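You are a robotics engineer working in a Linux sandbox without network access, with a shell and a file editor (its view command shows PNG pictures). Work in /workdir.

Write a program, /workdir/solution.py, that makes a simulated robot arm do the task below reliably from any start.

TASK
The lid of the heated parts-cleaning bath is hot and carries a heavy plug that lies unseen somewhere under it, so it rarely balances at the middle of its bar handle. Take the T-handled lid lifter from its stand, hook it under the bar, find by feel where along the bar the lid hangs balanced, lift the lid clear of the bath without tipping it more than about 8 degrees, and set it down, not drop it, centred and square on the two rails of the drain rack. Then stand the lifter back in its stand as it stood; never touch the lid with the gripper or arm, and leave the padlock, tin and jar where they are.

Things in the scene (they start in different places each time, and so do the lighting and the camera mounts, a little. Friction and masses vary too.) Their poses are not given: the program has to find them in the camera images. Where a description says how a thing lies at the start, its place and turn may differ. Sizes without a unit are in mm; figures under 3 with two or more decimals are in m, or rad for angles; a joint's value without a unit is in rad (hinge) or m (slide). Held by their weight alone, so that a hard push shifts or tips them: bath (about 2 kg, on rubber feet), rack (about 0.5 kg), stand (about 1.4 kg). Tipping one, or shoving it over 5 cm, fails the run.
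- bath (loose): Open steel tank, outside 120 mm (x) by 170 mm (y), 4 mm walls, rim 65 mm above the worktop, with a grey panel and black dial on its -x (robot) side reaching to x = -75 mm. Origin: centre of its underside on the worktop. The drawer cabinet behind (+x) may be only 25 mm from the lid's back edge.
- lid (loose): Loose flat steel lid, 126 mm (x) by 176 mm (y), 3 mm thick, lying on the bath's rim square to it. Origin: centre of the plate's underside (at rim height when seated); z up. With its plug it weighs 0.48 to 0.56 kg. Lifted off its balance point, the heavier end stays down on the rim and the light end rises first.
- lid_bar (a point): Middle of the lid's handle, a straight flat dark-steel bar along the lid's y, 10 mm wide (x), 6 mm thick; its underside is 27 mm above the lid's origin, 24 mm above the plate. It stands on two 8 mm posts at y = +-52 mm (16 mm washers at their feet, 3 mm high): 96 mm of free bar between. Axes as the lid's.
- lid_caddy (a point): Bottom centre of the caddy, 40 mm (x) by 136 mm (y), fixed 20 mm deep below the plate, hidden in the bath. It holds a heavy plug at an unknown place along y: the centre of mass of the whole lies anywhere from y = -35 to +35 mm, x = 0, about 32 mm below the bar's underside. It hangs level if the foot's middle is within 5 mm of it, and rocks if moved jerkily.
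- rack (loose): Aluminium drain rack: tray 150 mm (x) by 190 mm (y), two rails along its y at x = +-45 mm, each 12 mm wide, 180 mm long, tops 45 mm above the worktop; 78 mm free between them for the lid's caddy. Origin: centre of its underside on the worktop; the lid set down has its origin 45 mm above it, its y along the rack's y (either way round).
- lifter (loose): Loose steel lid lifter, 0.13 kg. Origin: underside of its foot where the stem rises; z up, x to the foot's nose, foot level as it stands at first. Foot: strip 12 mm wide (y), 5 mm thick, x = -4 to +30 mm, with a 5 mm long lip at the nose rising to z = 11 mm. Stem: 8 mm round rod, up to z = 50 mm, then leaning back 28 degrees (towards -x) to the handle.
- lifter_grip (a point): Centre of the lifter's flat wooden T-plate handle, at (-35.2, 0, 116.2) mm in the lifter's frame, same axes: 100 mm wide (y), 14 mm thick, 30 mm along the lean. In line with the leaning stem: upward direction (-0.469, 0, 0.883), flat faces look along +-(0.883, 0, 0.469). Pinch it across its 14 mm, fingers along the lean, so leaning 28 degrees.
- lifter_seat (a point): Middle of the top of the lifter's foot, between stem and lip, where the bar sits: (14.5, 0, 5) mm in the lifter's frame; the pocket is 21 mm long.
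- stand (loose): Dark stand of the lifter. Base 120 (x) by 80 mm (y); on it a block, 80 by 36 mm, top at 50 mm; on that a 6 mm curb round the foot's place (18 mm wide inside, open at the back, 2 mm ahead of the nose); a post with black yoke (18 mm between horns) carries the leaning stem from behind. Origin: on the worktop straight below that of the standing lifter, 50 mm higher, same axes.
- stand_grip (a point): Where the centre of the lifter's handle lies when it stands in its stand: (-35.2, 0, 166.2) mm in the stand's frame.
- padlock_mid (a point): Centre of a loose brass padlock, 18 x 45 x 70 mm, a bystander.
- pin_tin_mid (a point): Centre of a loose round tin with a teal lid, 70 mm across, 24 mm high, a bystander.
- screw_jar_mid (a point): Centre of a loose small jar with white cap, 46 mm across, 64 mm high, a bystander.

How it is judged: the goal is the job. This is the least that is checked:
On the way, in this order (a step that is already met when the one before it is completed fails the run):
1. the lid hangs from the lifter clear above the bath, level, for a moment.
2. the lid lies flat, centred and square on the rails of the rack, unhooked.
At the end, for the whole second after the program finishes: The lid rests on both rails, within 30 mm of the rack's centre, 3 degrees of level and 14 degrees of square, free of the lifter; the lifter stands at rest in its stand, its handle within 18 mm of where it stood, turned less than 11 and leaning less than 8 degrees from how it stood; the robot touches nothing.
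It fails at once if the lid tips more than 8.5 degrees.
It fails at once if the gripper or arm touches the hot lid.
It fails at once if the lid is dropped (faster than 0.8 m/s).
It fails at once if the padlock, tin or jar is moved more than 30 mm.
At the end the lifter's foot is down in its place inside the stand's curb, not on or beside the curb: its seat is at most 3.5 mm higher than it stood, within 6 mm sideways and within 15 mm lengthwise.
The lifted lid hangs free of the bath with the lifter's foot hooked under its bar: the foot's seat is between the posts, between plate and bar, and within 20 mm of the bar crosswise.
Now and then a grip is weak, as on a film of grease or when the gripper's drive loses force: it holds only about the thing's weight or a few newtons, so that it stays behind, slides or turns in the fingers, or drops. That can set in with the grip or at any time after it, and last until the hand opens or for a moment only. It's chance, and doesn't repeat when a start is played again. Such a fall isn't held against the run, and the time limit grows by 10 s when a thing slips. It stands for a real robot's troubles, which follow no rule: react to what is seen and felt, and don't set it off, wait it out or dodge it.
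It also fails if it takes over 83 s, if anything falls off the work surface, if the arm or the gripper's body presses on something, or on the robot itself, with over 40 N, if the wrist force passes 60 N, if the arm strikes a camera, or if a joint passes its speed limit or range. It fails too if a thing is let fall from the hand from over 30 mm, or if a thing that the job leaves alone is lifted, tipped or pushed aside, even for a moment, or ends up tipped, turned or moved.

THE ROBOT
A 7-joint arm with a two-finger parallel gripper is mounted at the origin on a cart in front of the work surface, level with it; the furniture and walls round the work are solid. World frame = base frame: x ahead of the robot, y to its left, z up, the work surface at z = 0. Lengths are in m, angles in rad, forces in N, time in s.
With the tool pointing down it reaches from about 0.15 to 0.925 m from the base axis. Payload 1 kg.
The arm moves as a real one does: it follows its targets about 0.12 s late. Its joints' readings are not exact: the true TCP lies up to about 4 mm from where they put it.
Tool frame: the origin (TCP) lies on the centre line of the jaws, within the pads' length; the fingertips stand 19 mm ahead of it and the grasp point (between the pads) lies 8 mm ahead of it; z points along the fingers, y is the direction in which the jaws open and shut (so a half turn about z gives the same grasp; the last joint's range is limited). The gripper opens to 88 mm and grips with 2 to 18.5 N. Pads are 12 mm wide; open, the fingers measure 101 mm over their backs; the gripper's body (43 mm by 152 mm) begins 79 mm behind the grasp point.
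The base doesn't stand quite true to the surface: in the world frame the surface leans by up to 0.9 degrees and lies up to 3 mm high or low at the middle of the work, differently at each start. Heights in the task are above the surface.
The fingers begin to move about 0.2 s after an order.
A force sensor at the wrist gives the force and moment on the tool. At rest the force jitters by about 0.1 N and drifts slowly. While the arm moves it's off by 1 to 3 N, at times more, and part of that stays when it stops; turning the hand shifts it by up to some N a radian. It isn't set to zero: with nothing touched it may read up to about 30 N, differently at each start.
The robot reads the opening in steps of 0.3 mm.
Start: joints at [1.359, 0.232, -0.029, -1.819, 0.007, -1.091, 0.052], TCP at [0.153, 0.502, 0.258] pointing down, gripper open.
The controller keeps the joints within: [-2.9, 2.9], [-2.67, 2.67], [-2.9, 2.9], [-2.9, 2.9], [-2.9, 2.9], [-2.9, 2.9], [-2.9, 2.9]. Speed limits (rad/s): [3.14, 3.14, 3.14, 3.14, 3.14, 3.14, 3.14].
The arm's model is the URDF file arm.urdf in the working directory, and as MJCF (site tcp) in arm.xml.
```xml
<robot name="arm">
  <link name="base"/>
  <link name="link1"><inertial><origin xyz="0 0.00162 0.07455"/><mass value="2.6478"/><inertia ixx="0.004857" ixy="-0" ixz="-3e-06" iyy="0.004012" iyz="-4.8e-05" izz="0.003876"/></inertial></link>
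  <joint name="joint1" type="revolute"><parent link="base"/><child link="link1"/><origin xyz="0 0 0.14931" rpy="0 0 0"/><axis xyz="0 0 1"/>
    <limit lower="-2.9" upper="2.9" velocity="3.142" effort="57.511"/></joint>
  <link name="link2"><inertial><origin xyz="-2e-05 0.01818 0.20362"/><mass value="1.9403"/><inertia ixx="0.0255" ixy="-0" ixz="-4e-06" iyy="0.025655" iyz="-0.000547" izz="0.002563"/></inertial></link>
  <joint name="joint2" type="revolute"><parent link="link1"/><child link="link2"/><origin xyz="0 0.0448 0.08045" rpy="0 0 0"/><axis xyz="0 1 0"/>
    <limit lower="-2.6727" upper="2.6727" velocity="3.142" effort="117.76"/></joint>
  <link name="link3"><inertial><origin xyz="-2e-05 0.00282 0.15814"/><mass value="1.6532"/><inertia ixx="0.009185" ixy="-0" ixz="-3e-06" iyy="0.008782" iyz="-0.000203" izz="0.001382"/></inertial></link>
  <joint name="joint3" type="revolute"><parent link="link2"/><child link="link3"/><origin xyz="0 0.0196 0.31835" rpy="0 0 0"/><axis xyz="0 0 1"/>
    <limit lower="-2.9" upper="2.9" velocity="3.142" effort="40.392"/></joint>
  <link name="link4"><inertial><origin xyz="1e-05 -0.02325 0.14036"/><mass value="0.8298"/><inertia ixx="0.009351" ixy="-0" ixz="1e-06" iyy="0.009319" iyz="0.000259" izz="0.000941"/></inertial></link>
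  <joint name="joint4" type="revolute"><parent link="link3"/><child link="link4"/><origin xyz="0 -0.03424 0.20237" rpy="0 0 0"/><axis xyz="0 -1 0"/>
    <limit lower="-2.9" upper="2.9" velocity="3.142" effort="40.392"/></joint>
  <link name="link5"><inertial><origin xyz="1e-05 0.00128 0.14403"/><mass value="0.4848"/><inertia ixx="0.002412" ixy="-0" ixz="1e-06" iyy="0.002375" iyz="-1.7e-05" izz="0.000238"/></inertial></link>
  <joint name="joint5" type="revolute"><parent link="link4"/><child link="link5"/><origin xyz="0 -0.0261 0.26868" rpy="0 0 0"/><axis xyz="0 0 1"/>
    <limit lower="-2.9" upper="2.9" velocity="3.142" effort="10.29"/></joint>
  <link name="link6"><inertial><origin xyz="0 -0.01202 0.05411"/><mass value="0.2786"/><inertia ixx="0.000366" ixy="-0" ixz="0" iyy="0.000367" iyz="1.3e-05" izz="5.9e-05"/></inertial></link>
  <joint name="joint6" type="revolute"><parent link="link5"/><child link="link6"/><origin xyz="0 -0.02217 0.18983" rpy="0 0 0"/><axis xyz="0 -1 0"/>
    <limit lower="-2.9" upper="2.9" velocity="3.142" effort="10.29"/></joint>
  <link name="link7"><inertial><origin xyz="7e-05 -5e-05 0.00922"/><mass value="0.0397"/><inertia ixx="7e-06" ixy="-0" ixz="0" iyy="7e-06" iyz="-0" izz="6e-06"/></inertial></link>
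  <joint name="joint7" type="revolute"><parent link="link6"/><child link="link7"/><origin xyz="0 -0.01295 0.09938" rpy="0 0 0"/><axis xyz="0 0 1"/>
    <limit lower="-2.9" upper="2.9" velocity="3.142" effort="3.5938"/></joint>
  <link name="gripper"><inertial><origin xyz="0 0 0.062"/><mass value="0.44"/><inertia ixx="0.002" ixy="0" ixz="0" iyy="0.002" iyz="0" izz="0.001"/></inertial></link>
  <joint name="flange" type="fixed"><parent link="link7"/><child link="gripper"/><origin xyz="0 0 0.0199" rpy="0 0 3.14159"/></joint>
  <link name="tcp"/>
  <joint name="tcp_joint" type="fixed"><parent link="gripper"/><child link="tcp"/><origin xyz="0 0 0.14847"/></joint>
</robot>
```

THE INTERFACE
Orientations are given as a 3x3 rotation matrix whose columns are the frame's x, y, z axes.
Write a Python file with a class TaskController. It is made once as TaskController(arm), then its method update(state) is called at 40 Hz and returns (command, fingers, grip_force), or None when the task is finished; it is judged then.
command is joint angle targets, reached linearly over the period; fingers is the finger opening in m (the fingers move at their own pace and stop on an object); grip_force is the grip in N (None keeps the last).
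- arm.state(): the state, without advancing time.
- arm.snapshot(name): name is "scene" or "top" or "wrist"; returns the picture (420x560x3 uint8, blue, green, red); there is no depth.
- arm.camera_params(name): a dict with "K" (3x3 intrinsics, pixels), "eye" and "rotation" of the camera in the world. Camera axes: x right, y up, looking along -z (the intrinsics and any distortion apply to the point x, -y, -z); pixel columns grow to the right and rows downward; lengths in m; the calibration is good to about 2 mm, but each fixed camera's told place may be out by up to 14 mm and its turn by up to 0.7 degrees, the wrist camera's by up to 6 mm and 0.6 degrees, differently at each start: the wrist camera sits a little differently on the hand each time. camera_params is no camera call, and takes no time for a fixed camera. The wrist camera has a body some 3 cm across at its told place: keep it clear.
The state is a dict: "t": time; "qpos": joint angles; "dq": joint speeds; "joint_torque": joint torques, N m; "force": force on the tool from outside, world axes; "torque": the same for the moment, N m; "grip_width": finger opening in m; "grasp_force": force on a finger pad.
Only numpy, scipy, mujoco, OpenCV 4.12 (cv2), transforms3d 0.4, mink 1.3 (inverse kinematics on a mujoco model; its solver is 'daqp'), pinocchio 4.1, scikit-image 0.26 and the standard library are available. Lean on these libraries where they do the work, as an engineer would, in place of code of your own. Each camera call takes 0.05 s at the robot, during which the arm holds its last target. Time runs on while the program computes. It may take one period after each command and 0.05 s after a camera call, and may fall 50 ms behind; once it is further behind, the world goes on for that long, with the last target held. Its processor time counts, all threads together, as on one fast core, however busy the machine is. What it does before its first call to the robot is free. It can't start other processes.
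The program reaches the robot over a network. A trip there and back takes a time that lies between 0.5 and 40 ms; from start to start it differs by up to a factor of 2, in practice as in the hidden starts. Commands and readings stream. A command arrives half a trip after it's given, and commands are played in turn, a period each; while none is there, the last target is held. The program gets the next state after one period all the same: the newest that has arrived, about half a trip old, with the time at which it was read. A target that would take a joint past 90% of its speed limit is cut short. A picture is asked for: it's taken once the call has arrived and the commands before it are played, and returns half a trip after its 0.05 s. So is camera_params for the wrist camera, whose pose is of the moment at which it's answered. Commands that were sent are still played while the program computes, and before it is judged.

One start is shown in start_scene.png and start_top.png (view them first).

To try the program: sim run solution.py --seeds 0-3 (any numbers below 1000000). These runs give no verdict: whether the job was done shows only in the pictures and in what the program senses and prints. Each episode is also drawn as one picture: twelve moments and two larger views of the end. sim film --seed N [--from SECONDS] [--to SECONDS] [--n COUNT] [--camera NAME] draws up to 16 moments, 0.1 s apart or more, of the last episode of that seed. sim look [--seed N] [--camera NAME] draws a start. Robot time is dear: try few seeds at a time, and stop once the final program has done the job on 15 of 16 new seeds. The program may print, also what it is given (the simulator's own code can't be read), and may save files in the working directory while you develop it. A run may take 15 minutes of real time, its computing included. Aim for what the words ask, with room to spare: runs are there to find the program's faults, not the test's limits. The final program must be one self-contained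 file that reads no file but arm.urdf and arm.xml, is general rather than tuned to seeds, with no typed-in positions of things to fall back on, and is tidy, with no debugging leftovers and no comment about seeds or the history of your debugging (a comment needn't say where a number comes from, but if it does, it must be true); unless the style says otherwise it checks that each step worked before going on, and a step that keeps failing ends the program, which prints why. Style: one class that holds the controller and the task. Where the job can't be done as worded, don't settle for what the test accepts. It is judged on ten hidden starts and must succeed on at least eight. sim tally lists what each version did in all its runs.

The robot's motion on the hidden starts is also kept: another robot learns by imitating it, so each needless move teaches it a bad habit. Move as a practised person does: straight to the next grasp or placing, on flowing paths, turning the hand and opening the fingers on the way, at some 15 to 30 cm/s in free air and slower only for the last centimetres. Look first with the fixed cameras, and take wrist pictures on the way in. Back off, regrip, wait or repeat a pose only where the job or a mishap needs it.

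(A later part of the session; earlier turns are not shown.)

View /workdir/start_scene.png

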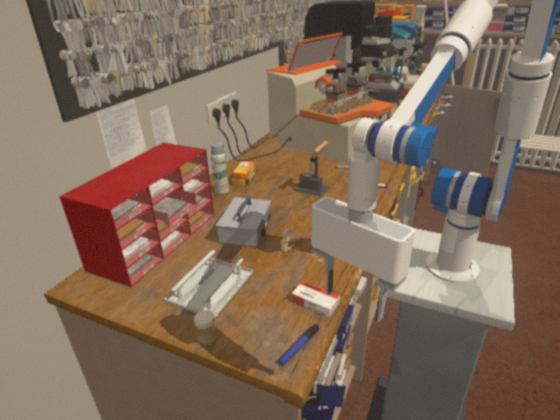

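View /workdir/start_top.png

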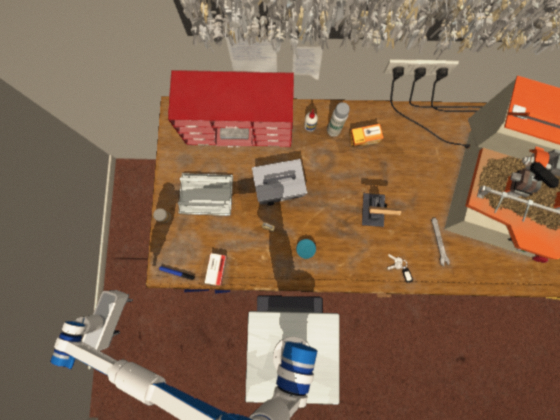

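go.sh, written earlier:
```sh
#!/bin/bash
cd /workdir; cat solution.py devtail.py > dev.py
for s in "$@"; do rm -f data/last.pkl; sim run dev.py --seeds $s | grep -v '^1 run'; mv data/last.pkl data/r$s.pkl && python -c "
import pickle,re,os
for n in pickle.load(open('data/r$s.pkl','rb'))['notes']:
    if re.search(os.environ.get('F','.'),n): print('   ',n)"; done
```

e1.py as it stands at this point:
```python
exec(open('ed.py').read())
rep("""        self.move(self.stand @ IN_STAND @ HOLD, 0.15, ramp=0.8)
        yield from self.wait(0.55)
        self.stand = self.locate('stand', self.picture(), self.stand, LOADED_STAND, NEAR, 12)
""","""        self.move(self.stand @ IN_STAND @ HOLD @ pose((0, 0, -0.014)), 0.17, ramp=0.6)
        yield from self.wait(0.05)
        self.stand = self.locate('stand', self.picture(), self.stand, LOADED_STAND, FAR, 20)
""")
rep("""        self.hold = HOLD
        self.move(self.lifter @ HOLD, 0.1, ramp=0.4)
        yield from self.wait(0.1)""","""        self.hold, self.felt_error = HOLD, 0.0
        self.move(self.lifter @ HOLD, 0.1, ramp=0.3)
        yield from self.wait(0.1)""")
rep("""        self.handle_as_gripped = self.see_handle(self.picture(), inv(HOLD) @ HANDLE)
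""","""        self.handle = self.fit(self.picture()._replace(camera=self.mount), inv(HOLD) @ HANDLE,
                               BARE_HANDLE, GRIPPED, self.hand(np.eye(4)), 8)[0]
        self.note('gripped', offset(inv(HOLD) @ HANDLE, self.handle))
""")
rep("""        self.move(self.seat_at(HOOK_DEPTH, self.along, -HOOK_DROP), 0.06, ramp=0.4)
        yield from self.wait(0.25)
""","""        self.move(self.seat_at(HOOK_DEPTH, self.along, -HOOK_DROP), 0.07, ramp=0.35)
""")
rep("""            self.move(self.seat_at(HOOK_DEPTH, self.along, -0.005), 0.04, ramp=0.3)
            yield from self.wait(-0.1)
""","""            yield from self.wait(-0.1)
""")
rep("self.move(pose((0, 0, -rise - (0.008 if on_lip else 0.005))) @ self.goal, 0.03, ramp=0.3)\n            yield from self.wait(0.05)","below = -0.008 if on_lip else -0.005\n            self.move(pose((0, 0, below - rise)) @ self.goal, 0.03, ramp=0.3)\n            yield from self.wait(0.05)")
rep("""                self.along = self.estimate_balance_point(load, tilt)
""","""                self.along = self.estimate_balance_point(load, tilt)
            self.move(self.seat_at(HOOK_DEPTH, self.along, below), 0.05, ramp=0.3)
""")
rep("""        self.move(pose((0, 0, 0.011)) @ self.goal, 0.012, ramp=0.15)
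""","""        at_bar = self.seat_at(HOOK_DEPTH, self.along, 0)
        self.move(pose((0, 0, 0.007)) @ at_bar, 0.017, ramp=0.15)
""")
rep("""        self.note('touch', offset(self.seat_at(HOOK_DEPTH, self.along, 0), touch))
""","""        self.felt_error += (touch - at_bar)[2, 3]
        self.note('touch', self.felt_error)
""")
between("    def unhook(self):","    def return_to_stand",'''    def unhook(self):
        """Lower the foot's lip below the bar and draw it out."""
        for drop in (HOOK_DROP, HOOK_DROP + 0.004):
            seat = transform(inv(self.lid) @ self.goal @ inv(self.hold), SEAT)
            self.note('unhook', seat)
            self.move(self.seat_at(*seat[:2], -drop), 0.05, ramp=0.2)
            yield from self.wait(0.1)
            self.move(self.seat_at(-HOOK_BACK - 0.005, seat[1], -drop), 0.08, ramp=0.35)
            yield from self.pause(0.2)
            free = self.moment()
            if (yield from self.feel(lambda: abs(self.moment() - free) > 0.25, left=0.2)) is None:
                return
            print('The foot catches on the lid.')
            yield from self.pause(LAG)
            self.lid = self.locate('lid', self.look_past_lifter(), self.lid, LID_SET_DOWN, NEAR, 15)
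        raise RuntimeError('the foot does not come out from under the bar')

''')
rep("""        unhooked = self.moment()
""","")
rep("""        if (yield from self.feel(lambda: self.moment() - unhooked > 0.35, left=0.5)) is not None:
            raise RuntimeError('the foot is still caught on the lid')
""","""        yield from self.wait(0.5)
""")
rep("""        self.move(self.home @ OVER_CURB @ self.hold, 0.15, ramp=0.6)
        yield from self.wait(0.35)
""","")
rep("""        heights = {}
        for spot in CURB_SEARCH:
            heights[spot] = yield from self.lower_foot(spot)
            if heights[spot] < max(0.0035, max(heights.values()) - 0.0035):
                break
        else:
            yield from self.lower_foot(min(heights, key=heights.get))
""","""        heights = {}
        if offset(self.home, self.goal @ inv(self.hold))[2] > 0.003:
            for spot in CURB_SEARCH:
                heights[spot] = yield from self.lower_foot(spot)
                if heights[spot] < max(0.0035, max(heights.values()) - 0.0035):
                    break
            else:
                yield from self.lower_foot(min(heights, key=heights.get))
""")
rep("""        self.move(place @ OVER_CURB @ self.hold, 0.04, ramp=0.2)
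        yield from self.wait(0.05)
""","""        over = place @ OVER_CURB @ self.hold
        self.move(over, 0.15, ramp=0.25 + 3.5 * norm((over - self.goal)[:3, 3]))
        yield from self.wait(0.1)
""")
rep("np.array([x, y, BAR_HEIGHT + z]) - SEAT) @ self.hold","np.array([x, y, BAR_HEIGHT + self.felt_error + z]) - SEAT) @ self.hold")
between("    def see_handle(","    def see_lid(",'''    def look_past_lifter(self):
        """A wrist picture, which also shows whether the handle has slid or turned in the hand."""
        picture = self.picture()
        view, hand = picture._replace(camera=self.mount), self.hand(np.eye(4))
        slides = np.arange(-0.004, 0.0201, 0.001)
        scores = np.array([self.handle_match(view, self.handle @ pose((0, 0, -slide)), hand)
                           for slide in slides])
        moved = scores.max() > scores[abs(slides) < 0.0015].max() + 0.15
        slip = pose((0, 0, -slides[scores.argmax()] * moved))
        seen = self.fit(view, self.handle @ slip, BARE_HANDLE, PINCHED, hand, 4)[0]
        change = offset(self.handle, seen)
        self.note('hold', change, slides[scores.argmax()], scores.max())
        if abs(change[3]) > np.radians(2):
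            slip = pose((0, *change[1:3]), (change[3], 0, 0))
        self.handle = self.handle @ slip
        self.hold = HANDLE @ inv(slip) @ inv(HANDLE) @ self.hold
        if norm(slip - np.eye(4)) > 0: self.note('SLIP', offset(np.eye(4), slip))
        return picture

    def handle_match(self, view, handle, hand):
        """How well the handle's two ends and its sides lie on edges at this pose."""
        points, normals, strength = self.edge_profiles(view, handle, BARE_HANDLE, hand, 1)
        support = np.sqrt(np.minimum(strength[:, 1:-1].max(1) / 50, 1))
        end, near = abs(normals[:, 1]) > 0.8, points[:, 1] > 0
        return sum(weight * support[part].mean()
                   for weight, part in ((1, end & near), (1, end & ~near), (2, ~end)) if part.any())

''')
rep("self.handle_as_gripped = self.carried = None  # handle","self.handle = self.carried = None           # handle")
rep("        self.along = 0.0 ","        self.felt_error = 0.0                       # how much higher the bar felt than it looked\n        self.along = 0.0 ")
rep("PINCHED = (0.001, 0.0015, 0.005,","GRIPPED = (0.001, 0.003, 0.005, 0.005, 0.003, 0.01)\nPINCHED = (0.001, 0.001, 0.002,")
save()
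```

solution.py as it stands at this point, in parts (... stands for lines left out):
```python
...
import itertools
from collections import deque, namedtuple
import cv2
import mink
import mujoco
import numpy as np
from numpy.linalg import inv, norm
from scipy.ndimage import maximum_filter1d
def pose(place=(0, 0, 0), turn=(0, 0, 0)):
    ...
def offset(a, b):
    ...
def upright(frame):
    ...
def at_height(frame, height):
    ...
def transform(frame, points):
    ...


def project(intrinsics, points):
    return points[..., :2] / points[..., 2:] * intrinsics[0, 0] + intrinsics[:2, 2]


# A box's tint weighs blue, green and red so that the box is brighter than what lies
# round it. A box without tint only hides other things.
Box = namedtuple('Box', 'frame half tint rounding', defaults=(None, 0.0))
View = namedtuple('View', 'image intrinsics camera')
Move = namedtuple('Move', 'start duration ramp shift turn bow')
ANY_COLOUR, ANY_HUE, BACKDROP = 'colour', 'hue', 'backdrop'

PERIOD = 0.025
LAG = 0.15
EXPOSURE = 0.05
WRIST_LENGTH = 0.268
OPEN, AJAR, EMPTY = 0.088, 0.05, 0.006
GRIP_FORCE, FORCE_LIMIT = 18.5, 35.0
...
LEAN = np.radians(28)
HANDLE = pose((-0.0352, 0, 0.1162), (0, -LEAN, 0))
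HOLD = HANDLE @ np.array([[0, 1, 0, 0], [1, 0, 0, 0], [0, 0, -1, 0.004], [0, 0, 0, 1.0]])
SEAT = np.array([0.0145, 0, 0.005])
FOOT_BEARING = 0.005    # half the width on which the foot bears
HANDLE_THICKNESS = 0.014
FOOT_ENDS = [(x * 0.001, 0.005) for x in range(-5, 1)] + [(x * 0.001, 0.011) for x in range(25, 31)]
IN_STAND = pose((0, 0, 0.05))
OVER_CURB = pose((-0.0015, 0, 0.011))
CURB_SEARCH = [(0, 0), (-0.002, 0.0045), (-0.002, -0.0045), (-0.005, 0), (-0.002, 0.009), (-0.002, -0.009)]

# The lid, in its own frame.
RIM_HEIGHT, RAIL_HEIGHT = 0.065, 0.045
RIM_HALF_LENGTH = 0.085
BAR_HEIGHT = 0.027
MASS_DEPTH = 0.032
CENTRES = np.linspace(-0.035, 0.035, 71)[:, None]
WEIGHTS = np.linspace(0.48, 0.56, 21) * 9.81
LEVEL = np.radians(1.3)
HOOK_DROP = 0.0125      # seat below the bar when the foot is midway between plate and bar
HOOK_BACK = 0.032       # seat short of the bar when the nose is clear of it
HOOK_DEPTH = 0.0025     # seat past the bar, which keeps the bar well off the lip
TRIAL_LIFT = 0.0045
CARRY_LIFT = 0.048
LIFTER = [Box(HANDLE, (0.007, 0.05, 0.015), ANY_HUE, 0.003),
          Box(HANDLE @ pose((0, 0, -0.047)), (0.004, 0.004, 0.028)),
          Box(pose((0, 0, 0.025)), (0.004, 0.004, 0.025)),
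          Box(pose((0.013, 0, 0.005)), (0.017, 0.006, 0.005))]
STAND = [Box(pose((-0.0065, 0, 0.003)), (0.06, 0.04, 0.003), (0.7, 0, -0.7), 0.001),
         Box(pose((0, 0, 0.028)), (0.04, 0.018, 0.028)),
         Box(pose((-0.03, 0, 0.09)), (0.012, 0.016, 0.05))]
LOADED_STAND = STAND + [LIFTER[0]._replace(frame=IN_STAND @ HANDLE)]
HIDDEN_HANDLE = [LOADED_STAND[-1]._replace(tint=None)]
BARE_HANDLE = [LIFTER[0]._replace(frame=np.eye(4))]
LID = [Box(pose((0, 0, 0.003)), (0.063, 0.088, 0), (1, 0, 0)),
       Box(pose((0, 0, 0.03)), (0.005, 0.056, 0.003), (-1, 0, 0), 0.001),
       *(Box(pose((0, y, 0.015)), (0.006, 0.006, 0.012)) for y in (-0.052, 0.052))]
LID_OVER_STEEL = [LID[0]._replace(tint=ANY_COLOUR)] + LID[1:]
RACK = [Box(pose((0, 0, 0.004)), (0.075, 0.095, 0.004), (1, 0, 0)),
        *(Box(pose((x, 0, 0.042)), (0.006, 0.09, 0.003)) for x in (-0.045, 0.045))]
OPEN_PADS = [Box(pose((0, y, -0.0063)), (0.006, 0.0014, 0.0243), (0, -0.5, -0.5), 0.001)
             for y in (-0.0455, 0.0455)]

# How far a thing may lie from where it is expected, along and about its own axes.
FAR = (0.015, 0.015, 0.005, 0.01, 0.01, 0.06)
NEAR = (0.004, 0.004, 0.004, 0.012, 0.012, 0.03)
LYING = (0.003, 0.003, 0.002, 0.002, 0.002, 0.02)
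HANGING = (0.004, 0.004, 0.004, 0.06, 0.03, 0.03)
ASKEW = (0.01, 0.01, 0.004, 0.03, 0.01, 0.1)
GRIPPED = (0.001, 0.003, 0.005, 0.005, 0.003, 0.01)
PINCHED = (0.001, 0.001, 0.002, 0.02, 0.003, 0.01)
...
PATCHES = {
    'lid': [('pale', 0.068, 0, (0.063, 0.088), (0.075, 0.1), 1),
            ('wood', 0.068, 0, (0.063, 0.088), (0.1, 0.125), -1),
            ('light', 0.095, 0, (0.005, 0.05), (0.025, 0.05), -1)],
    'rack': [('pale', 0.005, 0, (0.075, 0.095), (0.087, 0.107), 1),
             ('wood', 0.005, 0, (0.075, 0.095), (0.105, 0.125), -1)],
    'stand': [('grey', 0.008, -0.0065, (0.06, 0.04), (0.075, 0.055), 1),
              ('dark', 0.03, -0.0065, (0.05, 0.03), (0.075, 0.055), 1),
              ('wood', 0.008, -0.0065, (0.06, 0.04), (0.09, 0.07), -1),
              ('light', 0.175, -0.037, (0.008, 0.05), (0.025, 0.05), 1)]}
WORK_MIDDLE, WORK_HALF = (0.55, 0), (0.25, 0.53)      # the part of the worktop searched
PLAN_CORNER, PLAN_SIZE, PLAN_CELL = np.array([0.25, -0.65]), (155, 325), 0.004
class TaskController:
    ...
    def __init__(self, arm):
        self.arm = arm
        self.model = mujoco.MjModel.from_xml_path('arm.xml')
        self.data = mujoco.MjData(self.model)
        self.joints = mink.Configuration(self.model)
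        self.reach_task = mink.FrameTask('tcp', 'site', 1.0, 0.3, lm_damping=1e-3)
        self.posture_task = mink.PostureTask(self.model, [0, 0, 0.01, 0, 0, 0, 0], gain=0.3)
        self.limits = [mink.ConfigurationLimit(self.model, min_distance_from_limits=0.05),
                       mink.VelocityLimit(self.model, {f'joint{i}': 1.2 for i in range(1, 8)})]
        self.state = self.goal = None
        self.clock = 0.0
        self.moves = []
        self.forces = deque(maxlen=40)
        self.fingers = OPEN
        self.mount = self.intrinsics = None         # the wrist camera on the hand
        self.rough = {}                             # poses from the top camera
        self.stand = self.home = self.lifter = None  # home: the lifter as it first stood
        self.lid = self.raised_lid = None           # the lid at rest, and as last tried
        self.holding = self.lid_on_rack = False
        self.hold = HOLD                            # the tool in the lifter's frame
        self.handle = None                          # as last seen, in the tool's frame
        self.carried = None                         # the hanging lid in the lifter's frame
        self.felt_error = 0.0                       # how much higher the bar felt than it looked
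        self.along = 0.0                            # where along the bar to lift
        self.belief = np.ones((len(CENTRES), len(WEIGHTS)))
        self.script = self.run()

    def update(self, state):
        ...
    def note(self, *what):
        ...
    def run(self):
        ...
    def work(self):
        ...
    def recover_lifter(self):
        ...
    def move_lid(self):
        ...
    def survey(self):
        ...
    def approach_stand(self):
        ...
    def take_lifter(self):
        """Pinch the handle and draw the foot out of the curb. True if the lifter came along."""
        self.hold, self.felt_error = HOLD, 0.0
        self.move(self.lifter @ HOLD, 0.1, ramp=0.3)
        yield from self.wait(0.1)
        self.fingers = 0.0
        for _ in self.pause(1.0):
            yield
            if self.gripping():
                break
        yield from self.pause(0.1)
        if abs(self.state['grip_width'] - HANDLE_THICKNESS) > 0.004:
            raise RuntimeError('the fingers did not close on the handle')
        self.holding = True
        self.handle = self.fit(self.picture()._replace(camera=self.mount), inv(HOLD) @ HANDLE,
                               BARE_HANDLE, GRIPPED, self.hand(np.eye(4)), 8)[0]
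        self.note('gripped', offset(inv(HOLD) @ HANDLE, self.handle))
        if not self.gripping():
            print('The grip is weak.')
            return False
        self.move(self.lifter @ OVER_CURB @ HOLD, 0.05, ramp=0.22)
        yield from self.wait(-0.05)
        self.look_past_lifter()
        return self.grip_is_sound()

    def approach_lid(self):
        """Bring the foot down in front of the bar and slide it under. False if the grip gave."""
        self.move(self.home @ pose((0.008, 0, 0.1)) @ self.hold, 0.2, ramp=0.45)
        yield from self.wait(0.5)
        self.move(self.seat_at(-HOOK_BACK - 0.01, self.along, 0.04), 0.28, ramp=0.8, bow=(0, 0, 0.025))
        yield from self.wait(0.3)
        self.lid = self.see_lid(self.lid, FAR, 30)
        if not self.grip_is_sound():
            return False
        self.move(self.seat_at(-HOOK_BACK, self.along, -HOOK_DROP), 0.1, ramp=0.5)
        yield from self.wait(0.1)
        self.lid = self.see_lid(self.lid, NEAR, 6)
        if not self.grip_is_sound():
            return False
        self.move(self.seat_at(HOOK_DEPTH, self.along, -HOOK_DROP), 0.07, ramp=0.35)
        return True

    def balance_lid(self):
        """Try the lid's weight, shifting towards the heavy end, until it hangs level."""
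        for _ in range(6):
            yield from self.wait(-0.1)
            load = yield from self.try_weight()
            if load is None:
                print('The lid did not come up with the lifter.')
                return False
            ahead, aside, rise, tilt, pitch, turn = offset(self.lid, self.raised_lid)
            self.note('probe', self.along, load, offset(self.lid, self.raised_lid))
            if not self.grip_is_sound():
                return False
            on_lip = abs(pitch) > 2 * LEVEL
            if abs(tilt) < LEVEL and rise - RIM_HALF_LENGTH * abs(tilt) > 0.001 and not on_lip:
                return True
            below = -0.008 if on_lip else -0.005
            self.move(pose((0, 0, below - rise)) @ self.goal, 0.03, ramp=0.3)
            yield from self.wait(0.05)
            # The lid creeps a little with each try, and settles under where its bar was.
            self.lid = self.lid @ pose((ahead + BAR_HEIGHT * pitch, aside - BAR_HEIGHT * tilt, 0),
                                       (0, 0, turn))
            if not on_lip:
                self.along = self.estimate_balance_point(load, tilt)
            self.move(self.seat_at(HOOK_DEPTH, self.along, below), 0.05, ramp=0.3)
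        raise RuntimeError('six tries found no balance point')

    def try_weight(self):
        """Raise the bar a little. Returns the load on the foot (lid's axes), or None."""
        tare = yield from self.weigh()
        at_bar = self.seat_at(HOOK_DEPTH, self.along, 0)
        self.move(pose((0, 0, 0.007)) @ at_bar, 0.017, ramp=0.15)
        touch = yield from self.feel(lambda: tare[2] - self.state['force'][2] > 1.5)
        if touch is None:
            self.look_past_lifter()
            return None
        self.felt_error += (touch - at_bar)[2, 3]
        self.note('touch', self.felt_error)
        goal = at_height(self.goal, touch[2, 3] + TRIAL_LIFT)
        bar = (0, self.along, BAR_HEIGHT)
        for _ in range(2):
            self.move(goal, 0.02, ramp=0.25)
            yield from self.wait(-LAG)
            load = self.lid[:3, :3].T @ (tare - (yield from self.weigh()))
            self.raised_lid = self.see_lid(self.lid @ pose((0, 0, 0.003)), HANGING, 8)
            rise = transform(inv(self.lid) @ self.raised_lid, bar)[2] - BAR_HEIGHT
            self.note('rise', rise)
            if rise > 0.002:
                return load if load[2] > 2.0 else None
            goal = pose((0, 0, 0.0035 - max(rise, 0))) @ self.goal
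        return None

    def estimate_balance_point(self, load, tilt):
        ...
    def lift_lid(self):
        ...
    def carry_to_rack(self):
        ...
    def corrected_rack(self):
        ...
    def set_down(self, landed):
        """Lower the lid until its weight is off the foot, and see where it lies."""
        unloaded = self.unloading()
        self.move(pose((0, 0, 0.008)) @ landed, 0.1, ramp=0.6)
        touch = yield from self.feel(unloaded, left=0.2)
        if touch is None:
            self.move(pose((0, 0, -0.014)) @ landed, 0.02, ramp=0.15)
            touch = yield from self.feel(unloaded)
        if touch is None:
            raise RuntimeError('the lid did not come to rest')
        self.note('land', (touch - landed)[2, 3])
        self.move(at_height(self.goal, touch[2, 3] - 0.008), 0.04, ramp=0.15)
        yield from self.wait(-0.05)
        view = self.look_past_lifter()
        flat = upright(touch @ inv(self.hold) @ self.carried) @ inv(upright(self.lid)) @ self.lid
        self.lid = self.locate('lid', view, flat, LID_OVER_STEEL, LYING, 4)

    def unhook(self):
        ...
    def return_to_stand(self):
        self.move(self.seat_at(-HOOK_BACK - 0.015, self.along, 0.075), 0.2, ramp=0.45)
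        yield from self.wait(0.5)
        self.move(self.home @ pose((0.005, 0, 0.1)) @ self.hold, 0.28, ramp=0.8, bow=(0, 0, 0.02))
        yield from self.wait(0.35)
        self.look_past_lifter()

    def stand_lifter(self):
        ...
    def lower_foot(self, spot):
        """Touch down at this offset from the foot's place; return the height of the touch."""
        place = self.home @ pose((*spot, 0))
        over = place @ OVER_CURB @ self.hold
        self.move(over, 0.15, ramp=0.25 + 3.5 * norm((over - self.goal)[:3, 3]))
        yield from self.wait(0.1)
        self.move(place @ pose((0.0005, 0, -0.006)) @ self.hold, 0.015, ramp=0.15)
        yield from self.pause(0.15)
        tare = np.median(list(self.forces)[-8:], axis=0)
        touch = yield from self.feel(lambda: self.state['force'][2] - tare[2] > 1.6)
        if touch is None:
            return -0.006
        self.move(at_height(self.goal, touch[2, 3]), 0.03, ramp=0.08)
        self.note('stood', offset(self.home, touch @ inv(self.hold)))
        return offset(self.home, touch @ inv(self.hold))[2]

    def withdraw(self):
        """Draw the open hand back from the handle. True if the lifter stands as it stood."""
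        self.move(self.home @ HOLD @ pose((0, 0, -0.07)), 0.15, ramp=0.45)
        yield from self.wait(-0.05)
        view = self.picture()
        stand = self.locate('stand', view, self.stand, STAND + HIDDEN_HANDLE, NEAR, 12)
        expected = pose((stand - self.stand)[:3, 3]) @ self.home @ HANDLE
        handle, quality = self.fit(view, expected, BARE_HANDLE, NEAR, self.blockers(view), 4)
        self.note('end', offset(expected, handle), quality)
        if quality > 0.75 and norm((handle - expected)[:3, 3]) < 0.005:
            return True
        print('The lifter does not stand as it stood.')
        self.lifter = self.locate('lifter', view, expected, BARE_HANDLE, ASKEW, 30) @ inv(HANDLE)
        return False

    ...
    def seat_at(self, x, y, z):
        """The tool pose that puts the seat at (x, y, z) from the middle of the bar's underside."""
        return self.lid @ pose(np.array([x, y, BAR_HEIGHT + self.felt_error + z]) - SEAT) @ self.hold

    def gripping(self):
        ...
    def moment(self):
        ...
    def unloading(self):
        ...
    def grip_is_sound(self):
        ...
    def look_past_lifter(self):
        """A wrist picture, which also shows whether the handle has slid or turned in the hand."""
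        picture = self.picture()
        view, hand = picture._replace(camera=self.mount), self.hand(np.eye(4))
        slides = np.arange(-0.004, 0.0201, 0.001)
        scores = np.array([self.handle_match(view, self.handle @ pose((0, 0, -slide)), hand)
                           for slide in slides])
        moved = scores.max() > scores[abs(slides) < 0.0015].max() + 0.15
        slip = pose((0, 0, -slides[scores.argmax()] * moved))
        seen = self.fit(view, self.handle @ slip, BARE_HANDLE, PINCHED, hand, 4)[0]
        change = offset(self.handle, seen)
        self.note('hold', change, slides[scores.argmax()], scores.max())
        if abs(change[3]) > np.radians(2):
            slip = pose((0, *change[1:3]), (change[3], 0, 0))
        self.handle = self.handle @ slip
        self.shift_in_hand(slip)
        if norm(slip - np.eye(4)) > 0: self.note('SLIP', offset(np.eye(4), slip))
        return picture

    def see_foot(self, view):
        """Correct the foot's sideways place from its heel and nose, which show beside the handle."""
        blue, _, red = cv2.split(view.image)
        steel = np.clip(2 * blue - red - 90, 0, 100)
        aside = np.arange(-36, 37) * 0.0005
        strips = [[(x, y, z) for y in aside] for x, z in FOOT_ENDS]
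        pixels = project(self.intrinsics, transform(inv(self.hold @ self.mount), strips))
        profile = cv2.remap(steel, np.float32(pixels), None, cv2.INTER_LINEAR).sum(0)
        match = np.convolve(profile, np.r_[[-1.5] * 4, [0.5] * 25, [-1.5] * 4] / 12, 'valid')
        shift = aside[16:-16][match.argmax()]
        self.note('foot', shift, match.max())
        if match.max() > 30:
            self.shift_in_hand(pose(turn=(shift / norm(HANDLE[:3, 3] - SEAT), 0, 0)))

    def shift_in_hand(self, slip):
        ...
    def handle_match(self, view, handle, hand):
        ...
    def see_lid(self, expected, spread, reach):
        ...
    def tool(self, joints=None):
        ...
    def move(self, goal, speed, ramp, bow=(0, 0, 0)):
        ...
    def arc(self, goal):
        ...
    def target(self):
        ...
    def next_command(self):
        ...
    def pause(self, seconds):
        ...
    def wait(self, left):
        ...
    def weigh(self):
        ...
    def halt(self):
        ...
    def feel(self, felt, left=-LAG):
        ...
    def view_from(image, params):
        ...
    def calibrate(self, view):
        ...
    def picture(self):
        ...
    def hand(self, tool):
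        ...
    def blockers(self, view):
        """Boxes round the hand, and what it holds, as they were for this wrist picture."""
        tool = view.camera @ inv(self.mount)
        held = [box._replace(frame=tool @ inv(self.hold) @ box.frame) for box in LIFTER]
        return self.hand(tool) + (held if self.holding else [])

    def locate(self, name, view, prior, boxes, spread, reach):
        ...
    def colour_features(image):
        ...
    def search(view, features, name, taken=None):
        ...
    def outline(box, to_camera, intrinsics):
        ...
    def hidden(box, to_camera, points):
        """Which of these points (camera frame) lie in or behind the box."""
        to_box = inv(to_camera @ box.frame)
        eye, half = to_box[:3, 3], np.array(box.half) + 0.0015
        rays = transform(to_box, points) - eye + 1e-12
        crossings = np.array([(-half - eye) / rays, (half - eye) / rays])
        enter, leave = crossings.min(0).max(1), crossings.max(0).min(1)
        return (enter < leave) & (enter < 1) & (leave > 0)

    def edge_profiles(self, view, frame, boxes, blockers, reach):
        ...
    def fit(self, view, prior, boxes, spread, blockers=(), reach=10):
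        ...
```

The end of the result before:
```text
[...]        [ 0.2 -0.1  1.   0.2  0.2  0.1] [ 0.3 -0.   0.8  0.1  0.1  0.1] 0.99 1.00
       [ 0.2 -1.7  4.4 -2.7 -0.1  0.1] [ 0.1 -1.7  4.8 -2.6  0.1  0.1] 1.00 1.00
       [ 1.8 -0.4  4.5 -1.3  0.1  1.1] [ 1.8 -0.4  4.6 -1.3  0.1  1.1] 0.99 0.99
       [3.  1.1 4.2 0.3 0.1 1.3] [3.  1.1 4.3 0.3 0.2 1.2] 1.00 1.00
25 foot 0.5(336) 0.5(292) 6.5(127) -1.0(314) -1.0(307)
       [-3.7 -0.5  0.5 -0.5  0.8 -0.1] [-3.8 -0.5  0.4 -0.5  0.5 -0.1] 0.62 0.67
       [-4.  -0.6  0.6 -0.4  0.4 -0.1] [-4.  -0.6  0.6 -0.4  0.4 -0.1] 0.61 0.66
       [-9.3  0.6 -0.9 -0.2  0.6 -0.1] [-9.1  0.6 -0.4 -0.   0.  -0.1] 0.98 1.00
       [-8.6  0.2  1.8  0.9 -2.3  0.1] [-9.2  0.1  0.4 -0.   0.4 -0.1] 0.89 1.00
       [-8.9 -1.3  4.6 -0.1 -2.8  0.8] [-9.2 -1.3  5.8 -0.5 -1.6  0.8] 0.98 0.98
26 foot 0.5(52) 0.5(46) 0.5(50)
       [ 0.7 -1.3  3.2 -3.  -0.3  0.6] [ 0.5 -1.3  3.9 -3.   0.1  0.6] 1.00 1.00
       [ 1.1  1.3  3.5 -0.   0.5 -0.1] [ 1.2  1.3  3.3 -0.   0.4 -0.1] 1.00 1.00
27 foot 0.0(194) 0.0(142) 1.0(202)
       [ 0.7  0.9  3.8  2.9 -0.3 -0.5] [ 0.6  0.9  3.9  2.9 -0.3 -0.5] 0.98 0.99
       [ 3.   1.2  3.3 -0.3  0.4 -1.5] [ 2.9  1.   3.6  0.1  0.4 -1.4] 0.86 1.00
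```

```bash
cd /workdir; cat > e7.py <<'E'
exec(open('ed.py').read())
rep("self.hold, self.felt_error = HOLD, 0.0","self.hold = HOLD")
rep("        self.felt_error = 0.0                       # how much higher the bar felt than it looked\n","")
rep("BAR_HEIGHT + self.felt_error + z","BAR_HEIGHT + z")
rep("""        self.felt_error += (touch - at_bar)[2, 3]
        self.note('touch', self.felt_error)
""","""        # A late touch shows, more exactly than the camera can, that the handle has slid.
        self.shift_in_hand(pose((0, 0, -(touch - at_bar)[2, 3] / np.cos(LEAN))))
        self.note('touch', (touch - at_bar)[2, 3])
""")
rep("""        self.lid = self.see_lid(self.lid, NEAR, 6)
""","""        self.lid = self.see_lid(self.lid, NEAR, 6)
        self.rim = self.rim or [RIM._replace(frame=self.lid)]
""")
rep("        self.holding = self.lid_on_rack = False\n","        self.rim = []                               # the bath's rim, once seen from close by\n        self.holding = self.lid_on_rack = False\n")
rep("RACK = [Box","RIM = Box(np.eye(4), (0.06, 0.085, 0), BACKDROP)\nRACK = [Box")
rep("np.array(box.half) + 0.0015","np.array(box.half) + (1e-4 if box.tint == BACKDROP else 0.0015)")
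rep("return self.hand(tool) + (held if self.holding else [])","return self.hand(tool) + (held + self.rim if self.holding else [])")
rep('''"""Boxes round the hand, and what it holds, as they were for this wrist picture."""''','''"""What hides or spoils outlines in this wrist picture."""''')
rep("round it. A box without tint only hides other things.","round it. A box without tint only hides other things; a backdrop is too like what\n# lies in front of it for that to show an outline.")
rep("""            yield from self.wait(-0.1)
            load = yield""","""            yield from self.wait(-0.1)
            if not self.grip_is_sound():
                return False
            load = yield""")
rep("""            if abs(tilt) < LEVEL and rise - RIM_HALF_LENGTH * abs(tilt) > 0.001 and not on_lip:
                return True
""","""            off_rim = rise - RIM_HALF_LENGTH * abs(tilt) > 0.001 and load[2] > WEIGHTS[0] - 0.3
            if abs(tilt) < LEVEL and off_rim and not on_lip:
                return True
""")
rep("""        touch = yield from self.feel(lambda: tare[2] - self.state['force'][2] > 1.5)
        if touch is None:""","""        touch = yield from self.feel(
            lambda: tare[2] - self.state['force'][2] > 1.5 or not self.gripping())
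        if touch is None or not self.gripping():""")
rep("""        self.look_past_lifter()
        self.move(self.home @ OVER""" if 0 else """        yield from self.wait(0.35)
        self.look_past_lifter()
""","""        yield from self.wait(0.35)
        self.see_foot(self.look_past_lifter())
""")
rep("if match.max() > 30:","if match.max() > 30 and abs(shift) > 0.001 and self.gripping():")
rep("slides = np.arange(-0.004, 0.0201, 0.001)","slides = np.arange(-0.001, 0.0201, 0.001)")
rep("""lambda: self.state['force'][2] - tare[2] > 1.6)""","""lambda: (self.state['force'] - tare) @ transform(pose(turn=offset(np.eye(4), self.home)[3:]), (-0.6, 0, 1)) > 1.6)""")
rep("""        touch = yield from self.feel(lambda: (self.state['force'] - tare) @ transform(pose(turn=offset(np.eye(4), self.home)[3:]), (-0.6, 0, 1)) > 1.6)""","""        along_stem = (self.home @ HANDLE)[:3, 2]    # the yoke pushes across this, the floor along it
        touch = yield from self.feel(lambda: (self.state['force'] - tare) @ along_stem > 1.5)""")
rep("CURB_SEARCH = [(0, 0), (-0.002, 0.0045), (-0.002, -0.0045), (-0.005, 0), (-0.002, 0.009), (-0.002, -0.009)]","CURB_SEARCH = [(0, 0), (0, 0.004), (0, -0.004), (-0.003, 0), (0, 0.008), (0, -0.008)]")
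rep("""        if quality > 0.75 and norm((handle - expected)[:3, 3]) < 0.005:""","""        miss = (handle - expected)[:3, 3]
        if quality > 0.7 and norm(miss[:2]) < 0.009 and miss[2] < 0.004:""")
rep("BARE_HANDLE, NEAR, self.blockers(view), 4)","BARE_HANDLE, NEAR, self.blockers(view), 10)")
save()
E
python e7.py; export F='touch|probe|hang|land|placed|stood|end|SLIP|Trace|foot'
t(){ echo "=== $2"; FAULT="$2" ./go.sh $1 | grep -v drawn; }
t 24 "('approach_lid',1.2,0.06,0.0145)"; t 25 "('try_weight',0.9,99,'weak')"; t 28 "('lift_lid',0.3,0.05,0.015)"; t 29 "('carry_to_rack',1.2,0.075,0.015)"
```

```text
=== ('approach_lid',1.2,0.06,0.0145)
seed 24: ran (31.51 s, 0.38 s of it while the program computed)
  peaks (forces smoothed over 0.04 s; joint_speed as a share of its limit): {'wrist_N': 7.27, 'joint_speed': 0.37}
  printed:
    Done: the lid is on the rack and the lifter in its stand.
    7.1 SLIP [0.0 0.0 -3.0 0.0 0.0 0.0]
    12.7 touch 0.001422
    13.7 probe 0 [-0.09 -0.12 4.02] [0.2 -1.7 4.4 -3.1 -0.0 0.2]
    15.9 touch 0.0001488
    16.9 probe 0.02385 [0.21 0.01 5.17] [1.3 0.6 3.1 -0.2 0.1 0.9]
    18.3 hang [1.2 0.7 50.8 -0.3 0.1 0.8]
    22.0 land 0.002473
    22.4 placed [0.6 0.2 4.0 0.3 -0.0 0.0]
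    26.7 foot 0 331.6
    28.8 stood [1.0 -0.4 -0.5 -0.0 -0.1 -0.0]
    30.1 end [-0.6 -0.1 1.6 -0.0 -0.5 -0.1] 0.9643
=== ('try_weight',0.9,99,'weak')
seed 25: ran (48.5 s, 0.31 s of it while the program computed)
  peaks (forces smoothed over 0.04 s; joint_speed as a share of its limit): {'wrist_N': 8.35, 'joint_speed': 0.36}
  printed:
    The lid did not come up with the lifter.
    Done: the lid is on the rack and the lifter in its stand.
    17.4 foot 0.0005 250
    19.1 stood [-0.5 -0.7 5.1 -0.0 -0.1 -0.1]
    20.3 stood [-0.5 3.8 4.2 -0.0 -0.0 -0.0]
    21.2 stood [-0.8 -4.6 9.5 -0.1 -0.1 -0.0]
    22.5 stood [-1.7 -0.4 3.0 -0.1 -0.2 0.0]
    30.8 touch 0.001214
    31.7 probe 0 [0.08 -0.24 4.18] [-0.2 -1.5 3.9 -2.9 0.1 0.6]
    33.9 touch 0.00046
    34.9 probe 0.02192 [-0.05 -0.07 4.59] [1.4 1.3 3.3 0.0 0.0 0.9]
    36.3 hang [0.3 0.9 51.3 0.2 -0.0 0.9]
    40.4 land -0.001626
    40.9 placed [0.6 -0.1 -2.0 -0.4 1.1 -0.0]
    43.6 foot -0.0005 289.4
    45.8 stood [1.3 -0.2 -1.2 -0.1 -0.1 0.0]
    47.1 end [0.1 -0.8 1.5 0.0 -0.5 -0.0] 0.8929
=== ('lift_lid',0.3,0.05,0.015)
seed 28: ran (32.84 s, 0.38 s of it while the program computed)
  peaks (forces smoothed over 0.04 s; joint_speed as a share of its limit): {'wrist_N': 6.89, 'joint_speed': 0.66}
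  printed:
    Done: the lid is on the rack and the lifter in its stand.
    12.8 touch 0.0001341
    13.8 probe 0 [-0.13 0.11 4.60] [-1.0 1.6 3.9 2.8 -0.2 -0.0]
    15.8 touch 4.441e-05
    16.8 probe -0.01466 [-0.01 0.10 5.04] [-0.1 0.4 3.1 -2.4 0.2 0.3]
    18.9 touch -1.816e-05
    19.8 probe -0.009076 [0.02 0.10 5.06] [-0.4 1.4 3.5 -0.2 0.2 0.1]
    21.3 hang [0.2 1.2 50.7 -0.6 0.4 -0.2]
    25.1 land -0.0009401
    25.5 placed [-0.7 -0.3 -2.5 0.3 -0.5 1.1]
    28.2 foot 0.0005 85.93
    30.1 stood [0.6 -0.3 1.1 -0.0 -0.1 -0.0]
    31.5 end [-0.2 0.0 1.1 -0.0 -0.3 -0.2] 0.9821
=== ('carry_to_rack',1.2,0.075,0.015)
seed 29: ran (31.76 s, 0.36 s of it while the program computed)
  peaks (forces smoothed over 0.04 s; joint_speed as a share of its limit): {'wrist_N': 7.5, 'joint_speed': 0.47}
  printed:
    Done: the lid is on the rack and the lifter in its stand.
    13.6 touch -0.000168
    14.6 probe 0 [-0.08 0.37 3.89] [-0.3 0.7 3.9 2.8 -0.3 0.1]
    16.9 touch -2.307e-05
    17.8 probe -0.02699 [-0.06 -0.00 5.15] [-1.0 3.6 3.5 -0.3 0.4 0.1]
    19.3 hang [-0.9 2.5 51.1 -0.4 0.5 0.1]
    24.0 land 0.0002555
    24.4 placed [-2.3 0.9 -0.7 -1.2 0.1 0.2]
    27.1 foot 0.001 35.86
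    29.1 stood [0.4 -0.7 1.1 -0.0 -0.1 -0.0]
    30.4 end [-0.2 -0.3 1.1 0.0 -0.3 -0.1] 0.9286
```

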